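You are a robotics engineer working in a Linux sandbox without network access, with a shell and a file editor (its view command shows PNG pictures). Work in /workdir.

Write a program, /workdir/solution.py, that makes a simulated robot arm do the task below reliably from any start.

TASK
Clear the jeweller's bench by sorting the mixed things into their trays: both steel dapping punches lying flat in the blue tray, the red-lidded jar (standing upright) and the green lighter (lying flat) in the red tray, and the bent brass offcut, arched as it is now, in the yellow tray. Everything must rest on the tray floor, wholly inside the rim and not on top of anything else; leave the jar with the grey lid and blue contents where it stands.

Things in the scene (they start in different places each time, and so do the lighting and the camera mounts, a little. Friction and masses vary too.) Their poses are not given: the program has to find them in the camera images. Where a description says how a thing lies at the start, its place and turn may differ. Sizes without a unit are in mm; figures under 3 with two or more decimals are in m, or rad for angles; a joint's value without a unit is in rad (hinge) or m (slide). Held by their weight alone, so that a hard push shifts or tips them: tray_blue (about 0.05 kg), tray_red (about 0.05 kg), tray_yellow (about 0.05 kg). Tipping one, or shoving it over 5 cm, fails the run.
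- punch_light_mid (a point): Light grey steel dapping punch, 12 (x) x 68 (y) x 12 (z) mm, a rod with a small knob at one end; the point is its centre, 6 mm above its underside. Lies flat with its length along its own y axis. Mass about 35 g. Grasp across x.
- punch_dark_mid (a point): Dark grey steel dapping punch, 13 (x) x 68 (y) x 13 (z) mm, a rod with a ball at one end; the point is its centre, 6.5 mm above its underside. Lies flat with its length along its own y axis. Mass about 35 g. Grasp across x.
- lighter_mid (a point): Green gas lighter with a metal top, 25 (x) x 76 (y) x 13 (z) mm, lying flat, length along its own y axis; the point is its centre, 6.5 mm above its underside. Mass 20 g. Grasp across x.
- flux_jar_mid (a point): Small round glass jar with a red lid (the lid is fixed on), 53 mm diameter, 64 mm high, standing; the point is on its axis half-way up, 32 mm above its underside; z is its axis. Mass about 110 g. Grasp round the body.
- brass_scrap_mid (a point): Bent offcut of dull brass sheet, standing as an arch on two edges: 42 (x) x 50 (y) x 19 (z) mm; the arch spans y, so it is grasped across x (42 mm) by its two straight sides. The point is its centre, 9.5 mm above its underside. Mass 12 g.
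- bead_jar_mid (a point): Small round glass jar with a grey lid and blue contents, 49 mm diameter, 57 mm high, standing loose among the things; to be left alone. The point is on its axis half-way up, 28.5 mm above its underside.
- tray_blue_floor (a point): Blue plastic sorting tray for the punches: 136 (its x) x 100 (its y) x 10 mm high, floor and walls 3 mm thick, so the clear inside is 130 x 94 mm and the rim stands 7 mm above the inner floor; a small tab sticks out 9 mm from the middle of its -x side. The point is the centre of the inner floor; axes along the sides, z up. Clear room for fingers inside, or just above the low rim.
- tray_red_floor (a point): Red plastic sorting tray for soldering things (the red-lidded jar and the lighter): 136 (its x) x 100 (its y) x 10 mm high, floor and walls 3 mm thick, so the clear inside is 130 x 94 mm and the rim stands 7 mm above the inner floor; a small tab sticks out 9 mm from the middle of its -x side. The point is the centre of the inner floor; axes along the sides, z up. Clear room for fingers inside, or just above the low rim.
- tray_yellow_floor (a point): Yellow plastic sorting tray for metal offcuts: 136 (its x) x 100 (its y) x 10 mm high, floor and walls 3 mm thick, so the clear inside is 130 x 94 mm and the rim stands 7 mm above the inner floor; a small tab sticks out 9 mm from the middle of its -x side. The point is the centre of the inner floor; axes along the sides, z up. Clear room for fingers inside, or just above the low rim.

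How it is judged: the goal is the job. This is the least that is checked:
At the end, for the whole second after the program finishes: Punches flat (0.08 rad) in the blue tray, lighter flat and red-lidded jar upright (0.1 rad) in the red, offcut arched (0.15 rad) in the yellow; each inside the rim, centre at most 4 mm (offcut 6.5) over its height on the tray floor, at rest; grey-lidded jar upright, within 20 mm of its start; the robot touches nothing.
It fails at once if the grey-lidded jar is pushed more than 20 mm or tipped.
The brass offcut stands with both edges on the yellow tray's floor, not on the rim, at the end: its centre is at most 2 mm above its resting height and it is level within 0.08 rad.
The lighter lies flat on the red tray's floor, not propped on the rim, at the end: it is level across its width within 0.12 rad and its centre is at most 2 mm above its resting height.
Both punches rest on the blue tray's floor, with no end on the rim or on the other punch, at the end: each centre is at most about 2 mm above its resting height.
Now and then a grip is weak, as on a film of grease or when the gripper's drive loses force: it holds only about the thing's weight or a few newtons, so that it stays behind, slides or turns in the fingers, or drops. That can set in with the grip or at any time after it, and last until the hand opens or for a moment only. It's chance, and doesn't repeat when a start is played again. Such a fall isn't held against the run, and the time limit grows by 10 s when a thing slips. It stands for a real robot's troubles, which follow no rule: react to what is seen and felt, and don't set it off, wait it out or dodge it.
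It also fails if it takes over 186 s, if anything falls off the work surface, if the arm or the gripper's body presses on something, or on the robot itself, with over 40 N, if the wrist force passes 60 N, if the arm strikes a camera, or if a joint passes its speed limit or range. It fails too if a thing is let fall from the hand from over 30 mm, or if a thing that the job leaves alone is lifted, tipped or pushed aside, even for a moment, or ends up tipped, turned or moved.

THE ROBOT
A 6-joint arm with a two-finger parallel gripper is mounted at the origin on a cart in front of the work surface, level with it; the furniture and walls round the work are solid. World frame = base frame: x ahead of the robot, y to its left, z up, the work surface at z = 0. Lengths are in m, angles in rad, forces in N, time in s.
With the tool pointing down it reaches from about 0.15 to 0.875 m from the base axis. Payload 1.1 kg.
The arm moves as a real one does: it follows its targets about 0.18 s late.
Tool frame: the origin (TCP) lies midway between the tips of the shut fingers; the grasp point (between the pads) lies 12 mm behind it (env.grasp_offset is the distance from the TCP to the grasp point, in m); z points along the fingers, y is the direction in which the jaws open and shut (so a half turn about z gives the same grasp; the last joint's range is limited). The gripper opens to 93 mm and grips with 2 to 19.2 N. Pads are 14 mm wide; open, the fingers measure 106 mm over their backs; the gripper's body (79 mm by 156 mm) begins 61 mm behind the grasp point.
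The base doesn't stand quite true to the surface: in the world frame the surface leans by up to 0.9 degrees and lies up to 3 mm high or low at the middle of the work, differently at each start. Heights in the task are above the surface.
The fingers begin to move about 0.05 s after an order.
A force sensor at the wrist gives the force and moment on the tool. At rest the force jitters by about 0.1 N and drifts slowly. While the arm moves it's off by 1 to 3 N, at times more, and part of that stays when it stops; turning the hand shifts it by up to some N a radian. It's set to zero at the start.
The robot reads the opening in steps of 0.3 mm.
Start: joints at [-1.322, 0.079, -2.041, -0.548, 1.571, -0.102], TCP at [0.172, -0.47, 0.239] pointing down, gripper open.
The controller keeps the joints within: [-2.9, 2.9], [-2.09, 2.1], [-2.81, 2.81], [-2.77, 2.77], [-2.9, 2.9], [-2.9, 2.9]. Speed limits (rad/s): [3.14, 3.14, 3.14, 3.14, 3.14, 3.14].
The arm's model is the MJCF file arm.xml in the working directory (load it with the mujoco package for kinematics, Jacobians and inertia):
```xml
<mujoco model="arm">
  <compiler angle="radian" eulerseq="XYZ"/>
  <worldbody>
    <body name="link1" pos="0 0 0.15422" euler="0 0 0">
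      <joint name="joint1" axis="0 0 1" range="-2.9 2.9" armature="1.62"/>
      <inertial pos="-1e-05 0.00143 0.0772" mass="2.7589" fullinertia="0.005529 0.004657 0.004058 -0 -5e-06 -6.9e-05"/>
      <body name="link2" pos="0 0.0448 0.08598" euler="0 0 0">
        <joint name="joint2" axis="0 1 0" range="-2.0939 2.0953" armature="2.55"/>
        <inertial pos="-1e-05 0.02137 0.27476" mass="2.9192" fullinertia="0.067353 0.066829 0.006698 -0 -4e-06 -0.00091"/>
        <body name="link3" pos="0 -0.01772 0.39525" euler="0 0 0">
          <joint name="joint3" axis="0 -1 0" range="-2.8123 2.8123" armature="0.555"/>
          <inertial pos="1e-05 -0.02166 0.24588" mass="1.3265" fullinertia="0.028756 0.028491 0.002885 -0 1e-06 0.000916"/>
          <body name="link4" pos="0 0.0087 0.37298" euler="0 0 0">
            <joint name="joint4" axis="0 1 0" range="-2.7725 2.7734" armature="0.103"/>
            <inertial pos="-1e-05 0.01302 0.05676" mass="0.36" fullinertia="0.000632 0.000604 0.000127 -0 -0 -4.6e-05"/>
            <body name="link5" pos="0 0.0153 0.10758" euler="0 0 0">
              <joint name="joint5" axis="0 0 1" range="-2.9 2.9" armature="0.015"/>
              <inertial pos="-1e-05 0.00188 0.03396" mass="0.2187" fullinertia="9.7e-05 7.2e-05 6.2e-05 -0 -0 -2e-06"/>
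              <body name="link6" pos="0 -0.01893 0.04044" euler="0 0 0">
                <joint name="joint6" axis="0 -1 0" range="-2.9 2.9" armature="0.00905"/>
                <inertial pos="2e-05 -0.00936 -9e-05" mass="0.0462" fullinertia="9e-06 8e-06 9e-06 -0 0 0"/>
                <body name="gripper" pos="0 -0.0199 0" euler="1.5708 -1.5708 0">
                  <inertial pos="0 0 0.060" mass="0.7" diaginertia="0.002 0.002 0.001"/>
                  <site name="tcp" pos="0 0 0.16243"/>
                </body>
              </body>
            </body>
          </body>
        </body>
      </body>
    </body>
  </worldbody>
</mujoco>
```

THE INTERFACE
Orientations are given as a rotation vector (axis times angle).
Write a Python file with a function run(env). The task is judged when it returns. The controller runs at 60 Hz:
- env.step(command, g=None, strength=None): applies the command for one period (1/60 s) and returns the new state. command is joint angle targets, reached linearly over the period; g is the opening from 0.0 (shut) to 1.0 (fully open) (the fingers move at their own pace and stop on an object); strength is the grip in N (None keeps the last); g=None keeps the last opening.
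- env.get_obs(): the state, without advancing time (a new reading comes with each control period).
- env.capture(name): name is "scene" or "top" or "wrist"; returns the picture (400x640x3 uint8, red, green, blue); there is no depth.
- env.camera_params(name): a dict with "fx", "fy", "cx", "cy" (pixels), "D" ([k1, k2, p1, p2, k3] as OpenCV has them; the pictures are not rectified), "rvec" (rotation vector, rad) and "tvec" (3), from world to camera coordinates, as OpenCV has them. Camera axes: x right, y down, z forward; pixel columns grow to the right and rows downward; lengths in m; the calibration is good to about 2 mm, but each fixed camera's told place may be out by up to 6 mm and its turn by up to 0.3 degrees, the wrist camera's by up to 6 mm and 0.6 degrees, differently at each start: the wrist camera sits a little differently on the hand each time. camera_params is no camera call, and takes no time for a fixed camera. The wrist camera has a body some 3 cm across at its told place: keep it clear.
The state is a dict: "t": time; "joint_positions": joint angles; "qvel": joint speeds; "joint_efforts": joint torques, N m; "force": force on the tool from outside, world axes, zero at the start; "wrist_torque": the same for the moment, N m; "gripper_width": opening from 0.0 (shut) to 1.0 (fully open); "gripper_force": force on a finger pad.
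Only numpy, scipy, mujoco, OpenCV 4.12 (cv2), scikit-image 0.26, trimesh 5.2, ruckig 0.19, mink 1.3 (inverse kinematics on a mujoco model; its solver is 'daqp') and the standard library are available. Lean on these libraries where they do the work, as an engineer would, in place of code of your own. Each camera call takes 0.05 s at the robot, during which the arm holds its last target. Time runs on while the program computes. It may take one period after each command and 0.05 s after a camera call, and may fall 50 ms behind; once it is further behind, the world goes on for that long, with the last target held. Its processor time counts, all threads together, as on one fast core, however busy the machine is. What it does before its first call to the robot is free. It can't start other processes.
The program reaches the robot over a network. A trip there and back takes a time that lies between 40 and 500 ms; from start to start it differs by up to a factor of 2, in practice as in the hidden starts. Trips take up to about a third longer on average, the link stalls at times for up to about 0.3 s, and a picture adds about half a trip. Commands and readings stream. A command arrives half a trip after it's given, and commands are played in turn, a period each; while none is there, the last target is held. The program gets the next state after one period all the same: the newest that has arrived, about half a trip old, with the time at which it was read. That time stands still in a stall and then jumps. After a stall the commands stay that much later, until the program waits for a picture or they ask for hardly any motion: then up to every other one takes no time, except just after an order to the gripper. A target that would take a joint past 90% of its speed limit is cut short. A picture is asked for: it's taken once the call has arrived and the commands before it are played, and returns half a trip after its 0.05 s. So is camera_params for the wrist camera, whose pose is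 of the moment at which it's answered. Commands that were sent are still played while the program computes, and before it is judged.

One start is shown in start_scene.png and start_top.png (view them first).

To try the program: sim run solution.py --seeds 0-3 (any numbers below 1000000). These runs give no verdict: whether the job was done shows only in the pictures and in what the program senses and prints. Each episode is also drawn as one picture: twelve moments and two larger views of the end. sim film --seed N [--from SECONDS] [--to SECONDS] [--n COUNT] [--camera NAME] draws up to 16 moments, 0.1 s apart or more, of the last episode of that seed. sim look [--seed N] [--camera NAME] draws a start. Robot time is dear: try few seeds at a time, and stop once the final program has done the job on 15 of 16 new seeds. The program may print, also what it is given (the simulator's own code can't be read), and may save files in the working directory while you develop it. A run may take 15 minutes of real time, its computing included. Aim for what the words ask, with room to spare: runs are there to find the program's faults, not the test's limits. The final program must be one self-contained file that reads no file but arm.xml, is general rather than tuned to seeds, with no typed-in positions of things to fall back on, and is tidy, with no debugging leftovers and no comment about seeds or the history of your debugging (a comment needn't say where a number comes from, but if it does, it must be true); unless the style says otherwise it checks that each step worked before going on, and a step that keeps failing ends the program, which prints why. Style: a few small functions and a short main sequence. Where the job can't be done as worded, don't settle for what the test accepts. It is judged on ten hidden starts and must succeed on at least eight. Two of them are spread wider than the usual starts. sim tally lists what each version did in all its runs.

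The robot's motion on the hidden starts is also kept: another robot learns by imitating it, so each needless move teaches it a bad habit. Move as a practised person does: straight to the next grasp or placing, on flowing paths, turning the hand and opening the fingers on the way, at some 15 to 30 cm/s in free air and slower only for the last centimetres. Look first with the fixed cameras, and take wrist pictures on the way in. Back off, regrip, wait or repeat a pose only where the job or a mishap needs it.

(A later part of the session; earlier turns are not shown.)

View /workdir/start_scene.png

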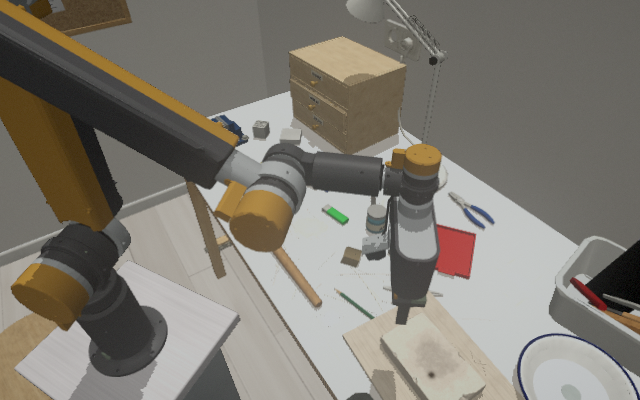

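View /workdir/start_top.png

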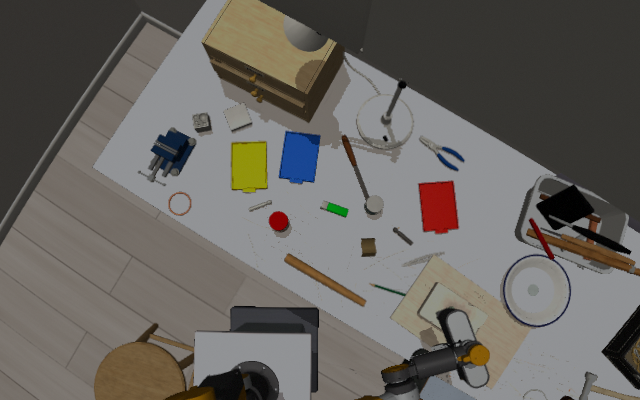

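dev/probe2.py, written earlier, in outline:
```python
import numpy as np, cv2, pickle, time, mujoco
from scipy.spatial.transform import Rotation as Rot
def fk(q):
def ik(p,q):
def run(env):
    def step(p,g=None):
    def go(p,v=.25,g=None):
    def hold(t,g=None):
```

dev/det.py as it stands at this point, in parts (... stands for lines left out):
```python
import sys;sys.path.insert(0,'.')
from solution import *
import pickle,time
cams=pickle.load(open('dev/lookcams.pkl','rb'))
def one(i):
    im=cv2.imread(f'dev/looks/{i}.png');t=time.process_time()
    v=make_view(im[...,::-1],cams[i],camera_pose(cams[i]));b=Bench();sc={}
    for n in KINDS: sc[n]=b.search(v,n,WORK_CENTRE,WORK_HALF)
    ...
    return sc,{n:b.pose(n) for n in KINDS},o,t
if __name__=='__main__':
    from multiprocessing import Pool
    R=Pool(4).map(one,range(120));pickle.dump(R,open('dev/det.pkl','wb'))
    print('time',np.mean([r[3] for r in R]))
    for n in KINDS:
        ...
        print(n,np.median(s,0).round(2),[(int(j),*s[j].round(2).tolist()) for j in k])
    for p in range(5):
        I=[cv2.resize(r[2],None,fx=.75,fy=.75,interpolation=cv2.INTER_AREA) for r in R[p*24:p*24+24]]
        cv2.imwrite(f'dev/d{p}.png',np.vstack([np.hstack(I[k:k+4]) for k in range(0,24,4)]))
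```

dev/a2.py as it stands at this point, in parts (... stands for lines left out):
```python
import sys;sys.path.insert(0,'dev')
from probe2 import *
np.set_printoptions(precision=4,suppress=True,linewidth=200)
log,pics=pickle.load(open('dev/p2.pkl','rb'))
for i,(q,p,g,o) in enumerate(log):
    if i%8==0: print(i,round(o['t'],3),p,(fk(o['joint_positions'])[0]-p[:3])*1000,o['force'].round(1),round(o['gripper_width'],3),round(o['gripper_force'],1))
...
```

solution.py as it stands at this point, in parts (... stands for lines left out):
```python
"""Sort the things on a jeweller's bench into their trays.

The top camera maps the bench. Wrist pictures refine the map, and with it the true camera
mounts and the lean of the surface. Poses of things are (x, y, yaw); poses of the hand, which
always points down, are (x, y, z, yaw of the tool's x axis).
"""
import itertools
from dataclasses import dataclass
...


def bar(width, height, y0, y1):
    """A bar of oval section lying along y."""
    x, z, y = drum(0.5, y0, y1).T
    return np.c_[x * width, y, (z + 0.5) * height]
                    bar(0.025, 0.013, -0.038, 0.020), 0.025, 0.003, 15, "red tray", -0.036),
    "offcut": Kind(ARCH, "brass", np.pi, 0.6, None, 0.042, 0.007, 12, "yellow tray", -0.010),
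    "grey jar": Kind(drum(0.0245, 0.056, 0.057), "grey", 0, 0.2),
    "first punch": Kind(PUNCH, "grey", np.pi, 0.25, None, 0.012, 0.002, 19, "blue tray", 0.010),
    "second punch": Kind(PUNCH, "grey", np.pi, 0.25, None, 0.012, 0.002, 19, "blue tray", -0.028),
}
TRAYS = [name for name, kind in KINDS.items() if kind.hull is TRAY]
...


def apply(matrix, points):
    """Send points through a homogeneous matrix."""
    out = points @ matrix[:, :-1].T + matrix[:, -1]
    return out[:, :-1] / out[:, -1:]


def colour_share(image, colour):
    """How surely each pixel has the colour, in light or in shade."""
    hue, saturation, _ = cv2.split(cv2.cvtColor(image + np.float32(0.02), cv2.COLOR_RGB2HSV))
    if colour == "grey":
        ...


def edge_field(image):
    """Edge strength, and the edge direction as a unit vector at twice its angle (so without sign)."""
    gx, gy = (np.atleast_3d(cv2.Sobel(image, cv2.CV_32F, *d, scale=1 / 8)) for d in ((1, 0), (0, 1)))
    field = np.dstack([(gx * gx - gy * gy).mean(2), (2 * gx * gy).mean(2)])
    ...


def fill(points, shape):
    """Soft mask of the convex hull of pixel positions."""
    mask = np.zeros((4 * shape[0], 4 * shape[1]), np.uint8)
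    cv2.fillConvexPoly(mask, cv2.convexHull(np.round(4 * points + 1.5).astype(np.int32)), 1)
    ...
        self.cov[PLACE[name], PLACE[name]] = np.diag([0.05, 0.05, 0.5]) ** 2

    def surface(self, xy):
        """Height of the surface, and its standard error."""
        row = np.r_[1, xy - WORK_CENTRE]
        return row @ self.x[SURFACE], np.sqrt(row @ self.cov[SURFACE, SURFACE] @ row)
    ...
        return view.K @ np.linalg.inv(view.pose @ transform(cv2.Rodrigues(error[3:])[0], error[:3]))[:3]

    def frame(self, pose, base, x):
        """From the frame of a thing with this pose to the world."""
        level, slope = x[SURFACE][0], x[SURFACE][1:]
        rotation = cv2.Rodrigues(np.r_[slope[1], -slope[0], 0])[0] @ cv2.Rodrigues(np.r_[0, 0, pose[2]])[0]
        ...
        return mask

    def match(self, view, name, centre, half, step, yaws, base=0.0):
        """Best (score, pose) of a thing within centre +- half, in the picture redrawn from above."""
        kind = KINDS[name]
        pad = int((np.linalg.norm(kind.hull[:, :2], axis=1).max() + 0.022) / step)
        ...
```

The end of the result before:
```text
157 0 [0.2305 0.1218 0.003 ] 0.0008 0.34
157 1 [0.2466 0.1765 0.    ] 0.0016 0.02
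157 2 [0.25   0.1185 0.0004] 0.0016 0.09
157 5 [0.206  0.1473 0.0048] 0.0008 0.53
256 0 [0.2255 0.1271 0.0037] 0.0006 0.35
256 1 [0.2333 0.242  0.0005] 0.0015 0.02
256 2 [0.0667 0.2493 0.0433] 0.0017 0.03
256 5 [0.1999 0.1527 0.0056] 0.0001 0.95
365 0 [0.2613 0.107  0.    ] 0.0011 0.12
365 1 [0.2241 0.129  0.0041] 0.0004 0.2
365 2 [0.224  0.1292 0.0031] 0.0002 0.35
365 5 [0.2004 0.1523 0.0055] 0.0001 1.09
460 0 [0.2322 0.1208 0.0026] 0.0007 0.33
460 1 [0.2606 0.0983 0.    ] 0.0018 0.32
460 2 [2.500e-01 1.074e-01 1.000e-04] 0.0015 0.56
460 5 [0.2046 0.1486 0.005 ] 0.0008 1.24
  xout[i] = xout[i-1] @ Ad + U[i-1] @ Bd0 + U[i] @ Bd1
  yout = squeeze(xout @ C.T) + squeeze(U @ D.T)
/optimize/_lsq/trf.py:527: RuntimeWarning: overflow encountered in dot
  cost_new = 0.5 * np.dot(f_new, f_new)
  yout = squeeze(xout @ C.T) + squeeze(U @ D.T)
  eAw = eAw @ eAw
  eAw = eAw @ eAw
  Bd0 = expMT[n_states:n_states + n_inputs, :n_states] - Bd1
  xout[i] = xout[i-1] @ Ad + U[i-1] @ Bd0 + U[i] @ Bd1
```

```bash
cd /workdir; cat > solution.py <<'E'
"""Sort the things on a jeweller's bench into their trays.

The top camera maps the bench. Wrist pictures refine the map, and with it the true camera
mounts and the lean of the surface. Poses of things are (x, y, yaw); poses of the hand, which
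always points down, are (x, y, z, yaw of the tool's x axis). Units: m, rad, N, s.
"""
import itertools
from dataclasses import dataclass

import cv2
import mink
import mujoco
import numpy as np
from scipy import fft
from scipy.ndimage import convolve1d

cv2.setNumThreads(1)


class Failure(Exception):
    """The job cannot go on."""


# ---------------------------------------------------------------- geometry

def box(x, y, z):
    """All points with these coordinates."""
    return np.array(list(itertools.product(x, y, z)), float)


def drum(radius, low, high):
    a = np.linspace(0, 2 * np.pi, 32, endpoint=False)
    return np.vstack([np.c_[radius * np.cos(a), radius * np.sin(a), np.full(32, z)] for z in (low, high)])


def bar(width, height, y0, y1):
    """A bar of oval section lying along y."""
    x, z, y = drum(0.5, y0, y1).T
    return np.c_[x * width, y, (z + 0.5) * height]


def turn(yaw):
    return np.array([[np.cos(yaw), -np.sin(yaw)], [np.sin(yaw), np.cos(yaw)]])


def area(pose, half_x, half_y):
    """Points that cover a rectangle on the bench."""
    points = box(np.linspace(-half_x, half_x, 25), np.linspace(-half_y, half_y, 25), (0,))
    return pose[:2] + points[:, :2] @ turn(pose[2]).T


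def transform(rotation, position):
    matrix = np.eye(4)
    matrix[:3, :3], matrix[:3, 3] = rotation, position
    return matrix


def apply(matrix, points):
    """Send points through a homogeneous matrix."""
    out = points @ matrix[:, :-1].T + matrix[:, -1]
    return out[:, :-1] / out[:, -1:]


def ramp(value, low, high):
    return np.clip((value - low) / (high - low), 0, 1)


# ---------------------------------------------------------------- the things

@dataclass
class Kind:
    hull: np.ndarray            # the outline that is looked for
    colour: str
    period: float               # it looks the same after this turn; 0 if it is round
    least_score: float          # a poorer match is not this thing
    tray: str = ""
    slot: float = 0             # its preferred place along the tray; negative is nearer the robot
    tip_height: float = 0       # of the fingertips above its underside, when held
    grip: float = 19
    painted: np.ndarray = None  # the part that has the colour, if not all of it

    @property
    def half(self):
        return self.hull[:, :2].max(0)

    @property
    def height(self):
        return self.hull[:, 2].max()


WALL, FLOOR, RIM = 0.003, 0.003, 0.010
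TRAY = box((-0.068, 0.068), (-0.05, 0.05), (0, RIM))
PUNCH = bar(0.011, 0.011, -0.034, 0.034)
ARCH = np.vstack([box((-0.021, 0.021), (-y, y), (z,)) for y, z in ((0.025, 0), (0.017, 0.013), (0.005, 0.019))])
KINDS = {
    "blue tray": Kind(TRAY, "blue", np.pi, 1.0),
    "red tray": Kind(TRAY, "red", np.pi, 1.0),
    "yellow tray": Kind(TRAY, "yellow", np.pi, 1.0),
    "red jar": Kind(drum(0.0265, 0.055, 0.064), "red", 0, 0.3, "red tray", 0.014, 0.028),
    "lighter": Kind(bar(0.025, 0.013, -0.038, 0.038), "green", 2 * np.pi, 0.9, "red tray", -0.037, 0.0025,
                    grip=15, painted=bar(0.025, 0.013, -0.038, 0.020)),
    "offcut": Kind(ARCH, "brass", np.pi, 0.7, "yellow tray", -0.010, 0.007, grip=12),
    "grey jar": Kind(drum(0.0245, 0.056, 0.057), "grey", 0, 0.2),
    "first punch": Kind(PUNCH, "grey", np.pi, 0.3, "blue tray", 0.010, 0.0015),
    "second punch": Kind(PUNCH, "grey", np.pi, 0.3, "blue tray", -0.028, 0.0015),
}
TRAYS = [name for name, kind in KINDS.items() if kind.hull is TRAY]
THINGS = [name for name, kind in KINDS.items() if kind.tray]
HUES = {"red": (0, 14), "brass": (38, 12), "yellow": (54, 12), "green": (128, 30), "blue": (218, 22)}
WORK_CENTRE, WORK_HALF = np.array([0.48, -0.16]), np.array([0.23, 0.42])    # the area that is searched
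STROKE = 0.093


# ---------------------------------------------------------------- pictures

@dataclass
class View:
    image: np.ndarray           # rectified, and scaled so that the bench is white
    K: np.ndarray
    pose: np.ndarray            # camera to world, as told
    tool: np.ndarray = None     # tool to world, for a wrist picture
    opening: float = 0


def camera_pose(params):
    return np.linalg.inv(transform(cv2.Rodrigues(np.asarray(params["rvec"]))[0], params["tvec"]))


def make_view(picture, params, pose, tool=None, opening=0):
    K = np.array([[params["fx"], 0, params["cx"]], [0, params["fy"], params["cy"]], [0, 0, 1]])
    maps = cv2.initUndistortRectifyMap(K, np.asarray(params["D"]), None, K, picture.shape[1::-1], cv2.CV_32FC1)
    image = np.maximum(cv2.remap(picture.astype(np.float32), *maps, cv2.INTER_CUBIC), 0)
    pixels = image[40:280:4, 120:520:4].reshape(-1, 3)
    pale = pixels[np.ptp(pixels, axis=1) < 0.3 * pixels.max(1)]
    white = np.median(pale[pale.sum(1) >= np.median(pale.sum(1))], axis=0)
    return View(image / white, K, pose, tool, opening)


def colour_share(image, colour):
    """How surely each pixel has the colour, in light or in shade."""
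    hue, saturation, _ = cv2.split(cv2.cvtColor(image + np.float32(0.02), cv2.COLOR_RGB2HSV))
    if colour == "grey":
        return ramp(saturation, 0.45, 0.2)
    centre, spread = HUES[colour]
    vivid = ramp(saturation, 0.08, 0.22) if colour == "brass" else ramp(saturation, 0.15, 0.35)
    return vivid * ramp(np.abs((hue - centre + 180) % 360 - 180), spread, 0.6 * spread)


def fill(points, shape):
    """Soft mask of the convex hull of pixel positions."""
    mask = np.zeros((4 * shape[0], 4 * shape[1]), np.uint8)
    cv2.fillConvexPoly(mask, cv2.convexHull(np.round(4 * points + 1.5).astype(np.int32)), 255)
    return cv2.resize(mask, shape[::-1], interpolation=cv2.INTER_AREA) / np.float32(255)


def grow(mask, cells):
    return cv2.dilate(mask, cv2.getStructuringElement(cv2.MORPH_ELLIPSE, (2 * round(cells) + 1,) * 2))


def edge_field(image):
    """Edge strength, and the edge direction as a unit vector at twice its angle (so without sign)."""
    gx, gy = (np.atleast_3d(cv2.Sobel(image, cv2.CV_32F, *d, scale=1 / 8)) for d in ((1, 0), (0, 1)))
    field = np.array([(gx * gx - gy * gy).mean(2), (2 * gx * gy).mean(2)])
    size = np.hypot(*field) + 1e-12
    return np.sqrt(size), field / size


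def feature_maps(patch, colour, step):
    """Four maps: the colour's share, the edge strength, and the edge direction weighted by it."""
    strength, direction = edge_field(np.log(cv2.GaussianBlur(patch, (0, 0), 0.0008 / step) + 0.05))
    strength /= step
    strength = ramp(strength, 3, 18) * np.sqrt(strength / grow(strength, 0.003 / step))
    return np.array([colour_share(patch, colour), strength, *(strength * direction)], np.float32)


def outline_weights(mask, part=1):
    strength, direction = edge_field(cv2.GaussianBlur(mask, (0, 0), 0.4))
    return strength * part * direction / (strength * part).sum()


def score_map(correlate, kind, draw, step):
    """How well a thing fits at each place; draw gives the mask of a set of its points."""
    body = draw(kind.hull)
    if kind.colour != "grey":
        paint = body if kind.painted is None else draw(kind.painted)
        ring = grow(paint, 0.006 / step) - paint
        return correlate(paint / paint.sum() - ring / ring.sum(), 0 * body, *outline_weights(body))
    # On a grey bench only the outline tells, so colour and other edges count against the match.
    if kind.hull is not PUNCH:
        near, lid = grow(body, 0.008 / step), 1 - grow(1 - body, 0.005 / step)
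        return correlate(near / near.sum(), -0.4 * lid / lid.sum(), *outline_weights(body)) - 1
    around = grow(body, 0.012 / step) - grow(body, 0.006 / step)
    score = correlate(body / body.sum(), -0.4 * around / around.sum(), *outline_weights(body)) - 1
    longer = draw(PUNCH * [1, 3, 1])
    run_on = [correlate(*outline_weights(longer, draw(PUNCH * [3, 0.25, 1] + [0, y, 0]))) for y in (-0.048, 0.048)]
    return score - 0.5 * np.maximum(np.maximum(*run_on), 0)


def correlator(maps):
    """A function that slides weights over the maps (over the last ones, if it is given fewer)."""
    size = [fft.next_fast_len(n, True) for n in maps.shape[1:]]
    spectra = fft.rfft2(maps, size)

    def correlate(*weights):
        rows, columns = np.subtract(maps.shape[1:], weights[0].shape) + 1
        product = spectra[-len(weights):] * fft.rfft2(np.array(weights, np.float32), size).conj()
        return fft.irfft2(product.sum(0), size)[:rows, :columns]
    return correlate


def find_edges(share, amount, pixels, normals, reach):
    """Distance along each outward normal to where a region ends; NaN where that is not clear.

    The share of the region finds the edge; an amount that mixes linearly places it within a pixel.
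    """
    s = np.arange(-reach - 4, reach + 4.1, 0.5)
    grid = (pixels[:, None] + s[:, None] * normals[:, None]).astype(np.float32)
    share, amount = (cv2.remap(m, grid, None, cv2.INTER_LINEAR, borderValue=np.nan) for m in (share, amount))
    fall = np.nan_to_num(convolve1d(share, np.r_[-np.ones(7), 0, np.ones(7)] / 7, axis=1))[:, 8:-8]
    best = np.argmax(fall - 0.1 * np.abs(s[8:-8]) / reach, axis=1)
    rows, near = np.arange(len(pixels))[:, None], best[:, None] + np.arange(3, 13)
    drop = np.maximum(amount[rows, near] - amount[rows, near + 1], 0) ** 2 + 1e-12
    distance = ((s[near] + 0.25) * drop).sum(1) / drop.sum(1)
    return np.where(fall[rows[:, 0], best] > 0.6, distance, np.nan)


# ---------------------------------------------------------------- the map

TOP, WRIST, SURFACE = slice(0, 6), slice(6, 12), slice(12, 15)
PLACE = {name: slice(15 + 3 * i, 18 + 3 * i) for i, name in enumerate(KINDS)}


class Bench:
    """Kalman filter over both cameras' mounting errors, the surface's plane and all the poses."""

    def __init__(self):
        spread = np.r_[[0.0035] * 3, [0.003] * 3, [0.0035] * 3, [0.006] * 3, 0.002, 0.008, 0.008, [1] * 3 * len(KINDS)]
        self.x, self.cov = np.zeros(len(spread)), np.diag(spread ** 2)
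        self.base = {}      # for each thing on the map, the height of what it rests on

    def pose(self, name):
        return self.x[PLACE[name]].copy()

    def put(self, name, pose):
        """Enter a rough pose, and forget the earlier one."""
        self.x[PLACE[name]] = pose
        self.base[name] = 0 if name in TRAYS else self.base_at(pose[:2])
        self.cov[PLACE[name]] = self.cov[:, PLACE[name]] = 0
        self.cov[PLACE[name], PLACE[name]] = np.diag([0.03, 0.03, 0.5]) ** 2

    def surface(self, xy):
        """Height of the surface, and its standard error."""
        row = np.r_[1, xy - WORK_CENTRE]
        return row @ self.x[SURFACE], np.sqrt(row @ self.cov[SURFACE, SURFACE] @ row)

    def beyond(self, name, points):
        """How far the points are outside a thing, seen from above; negative inside."""
        kind, pose = KINDS[name], self.pose(name)
        local = (np.atleast_2d(points) - pose[:2]) @ turn(pose[2])
        return (np.abs(local) - kind.half).max(1) if kind.period else np.hypot(*local.T) - kind.half[0]

    def base_at(self, xy):
        return FLOOR * any(self.beyond(tray, xy)[0] < 0 for tray in TRAYS)

    def highest(self, points, but):
        """Height above the surface of the highest thing at any of the points."""
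        heights = [0]
        for name in self.base.keys() - {but}:
            out = self.beyond(name, points)
            if name in TRAYS and out.max() < -WALL:
                heights.append(FLOOR)
            elif out.min() < 0:
                heights.append(self.base[name] + KINDS[name].height)
        return max(heights)

    def camera(self, view, x):
        error = x[TOP if view.tool is None else WRIST]
        return view.K @ np.linalg.inv(view.pose @ transform(cv2.Rodrigues(error[3:])[0], error[:3]))[:3]

    def frame(self, pose, base, x):
        """From the frame of a thing with this pose to the world."""
        level, slope = x[SURFACE][0], x[SURFACE][1:]
        lean, spin = (cv2.Rodrigues(np.array(v))[0] for v in ([slope[1], -slope[0], 0], [0, 0, pose[2]]))
        return transform(lean @ spin, [*pose[:2], level + slope @ (pose[:2] - WORK_CENTRE) + base])

    def pixels(self, view, name, points, x):
        frame = view.tool if name == "hand" else self.frame(x[PLACE[name]], self.base[name], x)
        return apply(self.camera(view, x) @ frame, points)

    def unhidden(self, view, but):
        """Mask of the pixels that show neither the hand nor another of the loose things."""
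        parts = [(name, KINDS[name].hull * [1.2, 1.1, 1]) for name in self.base.keys() - {but, *TRAYS}]
        if view.tool is not None:
            gap = view.opening / 2
            finger = np.vstack([box((-0.01, 0.01), (gap - 0.002, gap + 0.009), (0.002,)),
                                box((-0.017, 0.017), (gap - 0.002, gap + 0.022), (-0.075,))])
            body = box((-0.02, 0.016), (-0.09, 0.09), (-0.07, -0.12))
            parts += [("hand", part) for part in (finger, finger * [1, -1, 1], body)]
        mask = np.ones(view.image.shape[:2], np.float32)
        for name, points in parts:
            corners = self.pixels(view, name, points, self.x)
            if name == "hand" or np.abs(corners).max() < 1000:
                cv2.fillConvexPoly(mask, cv2.convexHull(corners.round().astype(np.int32)), 0)
        return mask

    # Sightings are (name, points in its frame, image normals, seen offsets along them, error in pixels).

    def edge_sighting(self, view, name, share, amount, reach):
        """Where the outline of a tray or of the red lid is seen."""
        hull = KINDS[name].hull
        corners = self.pixels(view, name, hull, self.x)
        if np.abs(corners).max() > 1500:
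            return name, hull[:0], corners[:0], np.zeros(0), 1
        start = cv2.convexHull(corners.astype(np.float32), returnPoints=False)[:, 0]
        points, normals = [], []
        for a, b in zip(start, np.roll(start, -1)):
            along = corners[b] - corners[a]
            count = max(1, int(np.linalg.norm(along) / 6))
            points += [hull[a] + (i + 0.5) / count * (hull[b] - hull[a]) for i in range(count)]
            normals += [np.array([along[1], -along[0]]) / np.linalg.norm(along)] * count
        points, normals = np.array(points), np.array(normals)
        pixels = self.pixels(view, name, points, self.x)
        offsets = (pixels * normals).sum(1) + find_edges(share, amount, pixels, normals, reach)
        keep = np.isfinite(offsets) & ((np.abs(points[:, 1]) > 0.026) | (name not in TRAYS))    # not the tab
        return name, points[keep], normals[keep], offsets[keep], 1.0

    def finger_sighting(self, view, reach):
        """Where the tips of the black finger pads are seen; they tie the camera to the hand."""
        gap, tip = view.opening / 2, 0.0
        points = np.vstack([box(np.linspace(-0.003, 0.003, 5), (-gap, gap), (tip,)),
                            box((0.007,), (-gap - 0.002, -gap - 0.003, gap + 0.002, gap + 0.003), (tip,))])
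        normals = np.array([(0, -1) if x > 0.005 else (-np.sign(y), 0) for x, y, _ in points])
        pixels = self.pixels(view, "hand", points, self.x)
        light = view.image.mean(2)
        offsets = (pixels * normals).sum(1) + find_edges(ramp(light, 0.22, 0.12), -light, pixels, normals, reach)
        keep = np.isfinite(offsets)
        return "hand", points[keep], normals[keep], offsets[keep], 0.6

    def update(self, view, sight, reaches):
        """Iterated, robust filter step; sight(reach) gives the sightings for the present estimate."""
        prior, information = self.x.copy(), np.linalg.inv(self.cov)
        for reach in reaches:
            sightings = [s for s in sight(reach) if len(s[1])]
            if not sightings:
                return

            def errors(x):
                return np.concatenate([((self.pixels(view, name, points, x) * normals).sum(1) - offsets) / error
                                       for name, points, normals, offsets, error in sightings])
            r = errors(self.x)
            J = np.array([errors(self.x + e) - r for e in 1e-6 * np.eye(len(prior))]).T / 1e-6
            change = np.zeros(len(prior))
            for scale in np.geomspace(reach, reach / 5, 8):
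                weighted = J.T / (1 + ((r + J @ change) / scale) ** 2)
                total = information + weighted @ J
                change = np.linalg.solve(total, information @ (prior - self.x) - weighted @ r)
            self.x += change
        self.cov = np.linalg.inv(total)

    def calibrate(self, view):
        """Fit the cameras, the surface, the trays and the red lid to a picture."""
        names = [name for name in (*TRAYS, "red jar") if self.base.get(name) == 0]
        shares = {name: np.where(self.unhidden(view, name) > 0, colour_share(view.image, KINDS[name].colour), np.nan)
                  for name in names}
        chroma = view.image.max(2) - view.image.min(2)

        def sight(reach):
            fingers = [self.finger_sighting(view, reach)] if view.opening > 0.07 else []
            return fingers + [self.edge_sighting(view, name, shares[name], chroma, reach) for name in names]
        self.update(view, sight, (5, 3) if view.tool is None else (24, 8, 3))

    def match(self, view, name, centre, half, step, yaws):
        """Best (score, pose) of a thing within centre +- half, in the picture redrawn from above."""
        kind, base = KINDS[name], self.base.get(name, 0)
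        pad = int((np.linalg.norm(kind.half) + 0.024) / step)
        cells = np.round(np.broadcast_to(half, 2) / step).astype(int)
        corner = -(cells + pad) * step
        grid = np.array([[step, 0, corner[0]], [0, step, corner[1]], [0, 0, kind.hull[:, 2].mean()], [0, 0, 1]])
        camera = self.camera(view, self.x)
        to_picture = camera @ self.frame(np.r_[centre, 0], base, self.x) @ grid
        patch, seen = (cv2.warpPerspective(image, to_picture, 2 * (cells + pad) + 1,
                                           flags=cv2.INTER_LINEAR | cv2.WARP_INVERSE_MAP)
                       for image in (view.image, self.unhidden(view, name)))
        maps = feature_maps(patch, kind.colour, step)
        maps[1:] *= 1 - grow(1 - seen, 1)
        correlate = correlator(maps)
        far_out = 0.2 * np.add.outer(*(np.linspace(-1, 1, 2 * n + 1) ** 4 for n in cells[::-1]))
        best = (-np.inf, None)
        for yaw in yaws:
            to_grid = np.linalg.solve(to_picture, camera @ self.frame(np.r_[centre, yaw], base, self.x))
            scores = score_map(correlate, kind, lambda p: fill(apply(to_grid, p) - cells, (2 * pad + 1,) * 2), step)
            _, score, _, at = cv2.minMaxLoc(scores - far_out)
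            if score > best[0]:
                best = (score, np.r_[centre + (at - cells) * step, yaw])
        return best

    def locate(self, view, name):
        """Refine the pose of a thing that is about where the map has it; False if it is not there."""
        kind, pose = KINDS[name], self.pose(name)
        yaws = pose[2] + (np.linspace(-0.18, 0.18, 7) if kind.period else np.zeros(1))
        starts = [(pose[:2], yaws)]
        if kind.hull is ARCH:           # it looks much the same after a quarter turn
            starts.append((pose[:2], yaws + np.pi / 2))
        if kind.painted is not None:    # the metal top may be at the other end of the green body
            starts.append((pose[:2] + turn(pose[2]) @ (2 * kind.painted[:, :2].mean(0)), yaws + np.pi))
        step = 0.003 if name in TRAYS else 0.001
        score, seen = max((self.match(view, name, at, 0.012, step, angles) for at, angles in starts), key=lambda m: m[0])
        self.last_score = score
        if score < kind.least_score:
            return False
        if name in TRAYS or abs(seen[2] - pose[2]) > 0.1 or np.linalg.norm(seen[:2] - pose[:2]) > 0.004:
            self.put(name, seen)
        points = box((0,), (-0.025, -0.025, 0.025, 0.025), (kind.hull[:, 2].mean(),))
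        normals = np.tile(np.eye(2), (2, 1))
        pixels = apply(self.camera(view, self.x) @ self.frame(seen, self.base[name], self.x), points)
        sighting = (name, points, normals, (pixels * normals).sum(1), 1.0 if view.tool is None else 1.5)
        self.update(view, lambda reach: [sighting], (20,))
        return True

    def search(self, view, name, centre, half):
        """Look for a thing at any turn within centre +- half; True if it was found."""
        kind = KINDS[name]
        step, yaw_step = (0.0025, 0.175) if kind.colour == "grey" else (0.008 if name in TRAYS else 0.004, 0.35)
        self.put(name, self.match(view, name, centre, half, step, np.arange(0, kind.period or yaw_step, yaw_step))[1])
        if self.locate(view, name):
            return True
        del self.base[name]
        return False


# ---------------------------------------------------------------- the arm

RATE, FAST, BRISK, SLOW, TURN_RATE = 60, 0.28, 0.18, 0.05, 1.6
LOOK_HEIGHT = 0.11


class Arm:
    """Follows straight legs, blended into a flowing path by a half-second window."""

    def __init__(self, env):
        self.env, self.obs = env, env.get_obs()
        model = mujoco.MjModel.from_xml_path("arm.xml")
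        self.commanded = mink.Configuration(model, self.obs["joint_positions"])
        self.measured = mink.Configuration(model)
        self.task = mink.FrameTask("tcp", "site", position_cost=1, orientation_cost=1)
        tool = self.tool()
        self.target = np.r_[tool[:3, 3], np.arctan2(tool[1, 0], tool[0, 0])]
        window = np.hanning(RATE // 2)
        self.weights = (window - 0.1 * RATE * np.gradient(window)) / window.sum()   # with a lead against the lag
        self.recent = np.tile(self.target, (len(window), 1))
        self.opening, self.grip = STROKE, 10
        self.params = {name: env.camera_params(name) for name in ("top", "wrist")}
        self.mount = np.linalg.inv(tool) @ camera_pose(self.params["wrist"])

    def tool(self):
        self.measured.update(self.obs["joint_positions"])
        return self.measured.get_transform_frame_to_world("tcp", "site").as_matrix()

    def width(self):
        return self.obs["gripper_width"] * STROKE

    def tick(self):
        self.recent = np.vstack([self.recent[1:], self.target])
        *position, yaw = self.weights @ self.recent
        down = mink.SO3.from_z_radians(yaw) @ mink.SO3.from_x_radians(np.pi)
        self.task.set_target(mink.SE3.from_rotation_and_translation(down, np.array(position)))
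        for _ in range(2):
            self.commanded.integrate_inplace(mink.solve_ik(self.commanded, [self.task], 1, "daqp", damping=1e-9), 1)
        self.obs = self.env.step(self.commanded.q, self.opening / STROKE, self.grip)

    def hold(self, seconds, until=lambda: False):
        for _ in range(round(seconds * RATE)):
            if until():
                return
            self.tick()

    def move(self, goal, speed, until=lambda: False):
        """Run one leg, without stopping at its end."""
        change = goal - self.target
        seconds = max(np.linalg.norm(change[:3]) / speed, abs(change[3]) / TURN_RATE)
        for pose in np.linspace(self.target, goal, int(seconds * RATE) + 2)[1:]:
            if until():
                return
            self.target = pose
            self.tick()

    def move_z(self, z, speed, until=lambda: False):
        self.move(np.r_[self.target[:2], z, self.target[3]], speed, until)

    def lower(self, goal, until=lambda: False):
        """Come down to a pose, slowly over the last part, and stop there."""
        self.move(goal + [0, 0, 0.015, 0], BRISK, until)
        self.move(goal, SLOW, until)
        self.hold(0.45)

    def nearest_yaw(self, yaw, xy):
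        """Of the hand's yaws that are the same grasp, the nearest that leaves the wrist room."""
        options = [a for a in yaw + np.pi * np.arange(-4, 5) if abs(a - np.arctan2(xy[1], xy[0])) < 2.2]
        return min(options, key=lambda a: abs(a - self.target[3]))

    def photograph(self, camera):
        picture = self.env.capture(camera)
        self.obs = self.env.get_obs()
        if camera == "top":
            return make_view(picture, self.params["top"], camera_pose(self.params["top"]))
        return make_view(picture, self.params["wrist"], self.tool() @ self.mount, self.tool(), self.width())


# ---------------------------------------------------------------- planning

def hand_pose(arm, bench, pose, height):
    """The hand across a thing with this pose, at a height above the surface."""
    return np.r_[pose[:2], bench.surface(pose[:2])[0] + height, arm.nearest_yaw(pose[2] + np.pi / 2, pose)]


def plan_grasp(bench, name):
    """The pose to grasp across, the opening and the fingertips' height: as low and wide as there is room."""
    kind, pose = KINDS[name], bench.pose(name)
    yaws = [pose[2]] if kind.period else bench.pose(kind.tray)[2] + np.array([0, 0.5, -0.5, 1, -1, 1.57])
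    options = []
    for slack, yaw in itertools.product((0.010, 0.006, 0.003), yaws):
        gap = kind.half[0] + slack
        tips, backs = (np.vstack([area(np.r_[pose[:2] + turn(yaw) @ (side * (gap + thick / 2), 0), yaw],
                                       thick / 2 + 0.001, 0.009) for side in (-1, 1)]) for thick in (0.007, 0.018))
        height = max(bench.base[name] + kind.tip_height, bench.highest(tips, name) + 0.0015,
                     bench.highest(backs, name) - 0.02)
        options.append((np.r_[pose[:2], yaw], 2 * gap, height))
    return min(options, key=lambda option: option[2])


def free_slot(bench, name):
    """A pose across its tray with room for the thing and the fingers, or None."""
    kind, tray = KINDS[name], bench.pose(KINDS[name].tray)
    along = turn(tray[2])[:, 0] * np.sign(np.cos(tray[2]))
    room = 0.014 if kind.period else 0.005
    for offset in sorted(kind.slot + 0.004 * np.arange(-25, 26), key=lambda x: abs(x - kind.slot)):
        pose = np.r_[tray[:2] + offset * along, tray[2]]
        if bench.highest(area(pose, kind.half[0] + room, kind.half[1] + 0.003), name) == FLOOR:
            return pose
    return None


def lies_in_tray(bench, name):
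    """It rests on its tray's floor, clear of the rim and of the other things."""
    kind, pose = KINDS[name], bench.pose(name)
    points = area(pose, *(kind.half - 0.0015))
    points = points[bench.beyond(name, points) < -0.001]
    return bench.beyond(kind.tray, points).max() < 0 and bench.highest(points, name) == FLOOR


def is_sorted(bench, name):
    """It lies in its tray and leaves room for what else belongs there."""
    mates = [other for other in THINGS if other != name and KINDS[other].tray == KINDS[name].tray]
    return lies_in_tray(bench, name) and all(lies_in_tray(bench, mate) or free_slot(bench, mate) is not None
                                             for mate in mates)


def plan_order(bench, start):
    """The shortest round in which the tall jar follows its neighbour in the tray, and in which
    the thin punches wait until the surface's height has been measured from close by."""
    def length(order):
        stops = [start] + [bench.pose(at)[:2] for name in order for at in (name, KINDS[name].tray)]
        return np.linalg.norm(np.diff(stops, axis=0), axis=1).sum()
    return min((order for order in itertools.permutations(THINGS)
                if order.index("lighter") < order.index("red jar") and KINDS[order[0]].hull is not PUNCH), key=length)


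def carry_height(bench, name, start, end):
    """Height for the thing's underside: low, so that a drop does little harm, but over all in the way."""
    way = end[:2] - start[:2]
    corridor = area(np.r_[start[:2] + way / 2, np.arctan2(way[1], way[0])], np.linalg.norm(way) / 2 + 0.03, 0.06)
    return max(bench.highest(corridor, name) + 0.018, 0.035)


# ---------------------------------------------------------------- the job

def survey(arm):
    bench, view = Bench(), arm.photograph("top")
    for name in KINDS:
        if not bench.search(view, name, WORK_CENTRE, WORK_HALF):
            raise Failure(f"the {name} is not to be seen")
    bench.calibrate(view)
    bench.calibrate(arm.photograph("wrist"))
    return bench


def look(arm, bench):
    """Let the hand come to rest and take a wrist picture."""
    arm.hold(0.6)
    view = arm.photograph("wrist")
    bench.calibrate(view)
    return view


def find(arm, bench, name, near):
    """Bring a thing's pose up to date from here; if it is not near, look from the top camera."""
    view = look(arm, bench)
    if name in bench.base and bench.locate(view, name):
        return
    if not bench.search(view, name, near, 0.14):
        raise Failure(f"the {name} is lost")


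def approach(arm, bench, name):
    """Fly to above a thing, shaping the hand on the way, and see just where it is."""
    pose, arm.opening, _ = plan_grasp(bench, name)
    arm.move(hand_pose(arm, bench, pose, LOOK_HEIGHT), FAST)
    find(arm, bench, name, pose[:2])


def grasp(arm, bench, name):
    """Close on the thing; gives the fingertips' height above its underside, or None if it was missed."""
    pose, arm.opening, height = plan_grasp(bench, name)
    height += 1.5 * bench.surface(pose[:2])[1]
    above = hand_pose(arm, bench, pose, LOOK_HEIGHT - 0.025)
    arm.move(above, BRISK)
    arm.lower(hand_pose(arm, bench, pose, height))
    arm.opening, arm.grip = 0, KINDS[name].grip
    arm.hold(0.2)
    arm.hold(1.2, until=lambda: arm.obs["gripper_force"] > 0.5 * arm.grip or arm.width() < 0.004)
    return height - bench.base[name] if arm.width() > 0.004 else None


def deliver(arm, bench, name, tip_height):
    """Carry the held thing to its tray and set it down; gives False if it slipped out on the way."""
    def dropped():
        return arm.width() < 0.004

    slot = free_slot(bench, name)
    if slot is None:
        raise Failure(f"there is no room for the {name} in the {KINDS[name].tray}")
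    height = tip_height + carry_height(bench, name, arm.target, slot)
    del bench.base[name]
    arm.move_z(bench.surface(arm.target[:2])[0] + height, BRISK, dropped)
    arm.move(hand_pose(arm, bench, slot, height), FAST, dropped)
    arm.lower(hand_pose(arm, bench, slot, FLOOR + tip_height + 0.0005 + 1.5 * bench.surface(slot[:2])[1]), dropped)
    if dropped():
        return False
    arm.opening = arm.width() + 0.010
    arm.hold(0.15)
    bench.put(name, slot)
    return True


def sort_thing(arm, bench, name):
    for _ in range(5):
        approach(arm, bench, name)
        tip_height = grasp(arm, bench, name)
        if tip_height is None or not deliver(arm, bench, name, tip_height):
            print(f"the {name} got away")
            arm.opening = 0.06
        arm.move_z(bench.surface(arm.target[:2])[0] + LOOK_HEIGHT, BRISK)
        find(arm, bench, name, arm.target[:2])
        if is_sorted(bench, name):
            return
    raise Failure(f"the {name} is still not in the {KINDS[name].tray} after five tries")


def run(env):
    arm = Arm(env)
    try:
        bench = survey(arm)
        for name in plan_order(bench, arm.target[:2]):
            sort_thing(arm, bench, name)
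        print("all sorted")
    except Failure as failure:
        print("stopped:", failure)
E
cat > dev/det.py <<'E'
import sys;sys.path.insert(0,'.')
from solution import *
import pickle,time
cams=pickle.load(open('dev/lookcams.pkl','rb'))
def one(i):
    im=cv2.imread(f'dev/looks/{i}.png');t=time.process_time()
    v=make_view(im[...,::-1],cams[i],camera_pose(cams[i]));b=Bench();sc={}
    for n in KINDS: b.search(v,n,WORK_CENTRE,WORK_HALF);sc[n]=b.last_score
    b.calibrate(v)
    t=time.process_time()-t
    o=cv2.resize(np.clip(v.image[...,::-1]*200,0,255).astype('u1'),None,fx=2,fy=2,interpolation=cv2.INTER_CUBIC)
    for n in b.base:
        h=cv2.convexHull(((b.pixels(v,n,KINDS[n].hull,b.x)*2+.5)*8).astype(np.int32))
        cv2.polylines(o,[h],True,(255,255,0) if n=='grey jar' else (255,0,255),1,cv2.LINE_AA,3)
    o=o[220:580,360:960].copy();cv2.putText(o,str(i),(5,350),0,.8,(0,0,0),2)
    return sc,{n:b.pose(n) for n in KINDS},o,t
if __name__=='__main__':
    from multiprocessing import Pool
    R=Pool(4).map(one,range(120));pickle.dump(R,open('dev/det.pkl','wb'))
    print('time',np.mean([r[3] for r in R]))
    for n in KINDS:
        s=np.array([r[0][n] for r in R]);k=np.argsort(s)[:9]
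        print(n,np.median(s,0).round(2),[(int(j),round(s[j].item(),2)) for j in k])
    for p in range(5):
        I=[cv2.resize(r[2],None,fx=.75,fy=.75,interpolation=cv2.INTER_AREA) for r in R[p*24:p*24+24]]
        cv2.imwrite(f'dev/d{p}.png',np.vstack([np.hstack(I[k:k+4]) for k in range(0,24,4)]))
E
OMP_NUM_THREADS=1 python dev/det.py
cat > dev/replay2.py <<'E'
import sys;sys.path.insert(0,'.');sys.path.insert(0,'dev')
from solution import *
from probe2 import fk
import pickle,time
np.set_printoptions(precision=2,suppress=True,linewidth=200)
log,pics=pickle.load(open('dev/p2.pkl','rb'))
T=lambda p:transform(*fk(p['obs']['joint_positions'])[::-1])
v=make_view(pics[0]['im'],pics[0]['par'],camera_pose(pics[0]['par']));b=Bench()
for n in KINDS:b.search(v,n,WORK_CENTRE,WORK_HALF)
b.calibrate(v)
par=pics[1]['par'];mount=np.linalg.inv(T(pics[1]))@camera_pose(par);O=[]
for k,p in enumerate(pics[1:]):
    if p['name']!='wrist' or k==1:continue
    v=make_view(p['im'],par,T(p)@mount,T(p),p['obs']['gripper_width']*STROKE)
    t=time.process_time();b.calibrate(v);t=time.process_time()-t
    print(k,round(t,3),b.x[:15]*1000,np.array(b.surface(np.array([.4,-.12])))*1000)
    o=cv2.resize(np.clip(v.image[...,::-1]*200*(.7+.3*b.unhidden(v,'')[...,None]),0,255).astype('u1'),None,fx=1.5,fy=1.5)
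    S=[b.edge_sighting(v,n,np.where(b.unhidden(v,n)>0,colour_share(v.image,KINDS[n].colour),np.nan),np.ptp(v.image,axis=2),3) for n in TRAYS+['red jar']]+[b.finger_sighting(v,5)]
    for n,P,N,c,e in S:
        if len(P):
            u=b.pixels(v,n,P,b.x);r=c-(u*N).sum(1);print('   ',n,len(P),np.median(r).round(2),r.std().round(2),r if n=='hand' else '')
            for a in u:cv2.circle(o,(a*1.5+.25).round().astype(int),1,(255,0,255),-1)
    O.append(o)
cv2.imwrite('dev/m.png',np.vstack([np.hstack(O[k:k+2]) for k in (0,2,4)]))
E
python dev/replay2.py
```

View /workdir/dev/m.png

```text
time 1.3124153861166663
blue tray 1.57 [(18, 1.44), (104, 1.48), (59, 1.49), (94, 1.5), (71, 1.5), (22, 1.5), (106, 1.5), (109, 1.51), (110, 1.52)]
red tray 1.54 [(99, 1.45), (47, 1.47), (9, 1.47), (16, 1.48), (110, 1.48), (31, 1.48), (56, 1.48), (27, 1.48), (52, 1.49)]
yellow tray 1.52 [(94, 1.42), (99, 1.42), (66, 1.44), (107, 1.45), (18, 1.45), (119, 1.46), (33, 1.46), (8, 1.46), (73, 1.46)]
red jar 1.57 [(117, 1.44), (45, 1.45), (114, 1.45), (2, 1.45), (9, 1.45), (16, 1.46), (1, 1.46), (71, 1.46), (8, 1.47)]
lighter 1.6 [(64, 1.48), (22, 1.51), (114, 1.52), (56, 1.52), (71, 1.53), (53, 1.53), (61, 1.53), (29, 1.54), (20, 1.54)]
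offcut 1.46 [(79, 0.67), (71, 1.25), (54, 1.3), (81, 1.31), (117, 1.32), (45, 1.34), (41, 1.34), (90, 1.34), (78, 1.34)]
grey jar 0.57 [(24, 0.38), (82, 0.43), (44, 0.45), (56, 0.46), (64, 0.47), (15, 0.48), (34, 0.48), (2, 0.48), (3, 0.48)]
first punch 0.74 [(44, 0.44), (55, 0.53), (67, 0.56), (68, 0.57), (100, 0.62), (52, 0.63), (87, 0.64), (6, 0.64), (97, 0.65)]
second punch 0.64 [(27, 0.46), (76, 0.48), (23, 0.51), (67, 0.52), (65, 0.52), (52, 0.52), (4, 0.54), (111, 0.54), (7, 0.54)]
0 0.218 [-1.46 -0.37 -4.7   0.67 -0.51 -0.26 -1.2  -4.31  3.45  4.47  0.22  3.67 -1.18 -4.49  8.13] [-0.49  1.68]
    blue tray 44 -0.17 0.17 
    red jar 21 -0.42 0.29 
    hand 14 0.12 0.43 [ 0.2  -0.17  0.24 -0.05  0.07  0.    0.3   0.17  0.21  0.23 -0.25  1.62  0.08 -0.07]
2 0.179 [-0.78  1.66 -3.98 -1.63  0.11  1.   -3.51 -4.76  2.8   1.68 14.37  5.02 -4.02 -3.58 -3.29] [-3.87  1.1 ]
    blue tray 36 0.01 0.58 
    red jar 34 -1.05 0.61 
    hand 14 0.07 0.56 [ 0.06 -0.17  0.26 -0.2   0.09 -0.03  0.47  0.03  0.4  -0.14  0.1   1.9  -0.09  1.14]
4 0.166 [-0.08  1.89 -2.75 -2.08  0.14 -1.44 -3.38 -4.61  2.73  3.14 13.6   4.63 -1.92 -0.91  3.22] [-1.72  0.58]
    red tray 81 0.1 0.25 
    yellow tray 31 0.03 0.22 
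    red jar 34 -1.86 1.29 
    hand 14 0.43 0.45 [0.21 1.24 0.28 0.94 0.12 0.83 0.05 0.75 0.24 0.49 0.37 1.33 0.17 1.29]
6 0.16 [-0.2   1.72 -1.36 -1.94  0.89 -1.   -3.17 -4.44  2.44  5.74 12.54  4.67 -1.07  2.09  6.99] [-0.96  0.4 ]
    red tray 78 -0.11 0.26 
    yellow tray 61 0.24 0.16 
    hand 14 0.12 0.58 [ 0.1   0.03 -0.01  0.12  0.1   0.24  0.13  0.2  -0.07 -0.07  0.67  2.28  0.43  0.31]
8 0.151 [-0.42  1.73 -0.28 -2.12  0.77 -1.65 -3.25 -4.47  2.73  4.23 12.56  3.89 -1.01  2.11  7.21] [-0.89  0.38]
    red tray 51 -0.28 0.72 
    yellow tray 44 -0.71 0.66 
    hand 2 0.85 0.47 [0.38 1.31]
10 0.132 [-0.13  2.07 -0.44 -2.08  0.6  -1.35 -3.35 -4.98  2.55  2.23 13.29  3.77 -0.99  2.22  6.99] [-0.89  0.32]
    red jar 45 -1.21 1.23 
    hand 4 1.44 0.69 [0.7  1.9  0.97 2.42]
12 0.134 [-0.    2.11 -0.48 -2.07  0.54 -1.35 -3.4  -5.09  2.53  1.79 13.52  3.82 -1.01  2.24  6.99] [-0.91  0.3 ]
    red jar 34 -1.37 1.32 
    hand 4 1.32 0.66 [0.52 1.77 0.87 2.15]
```

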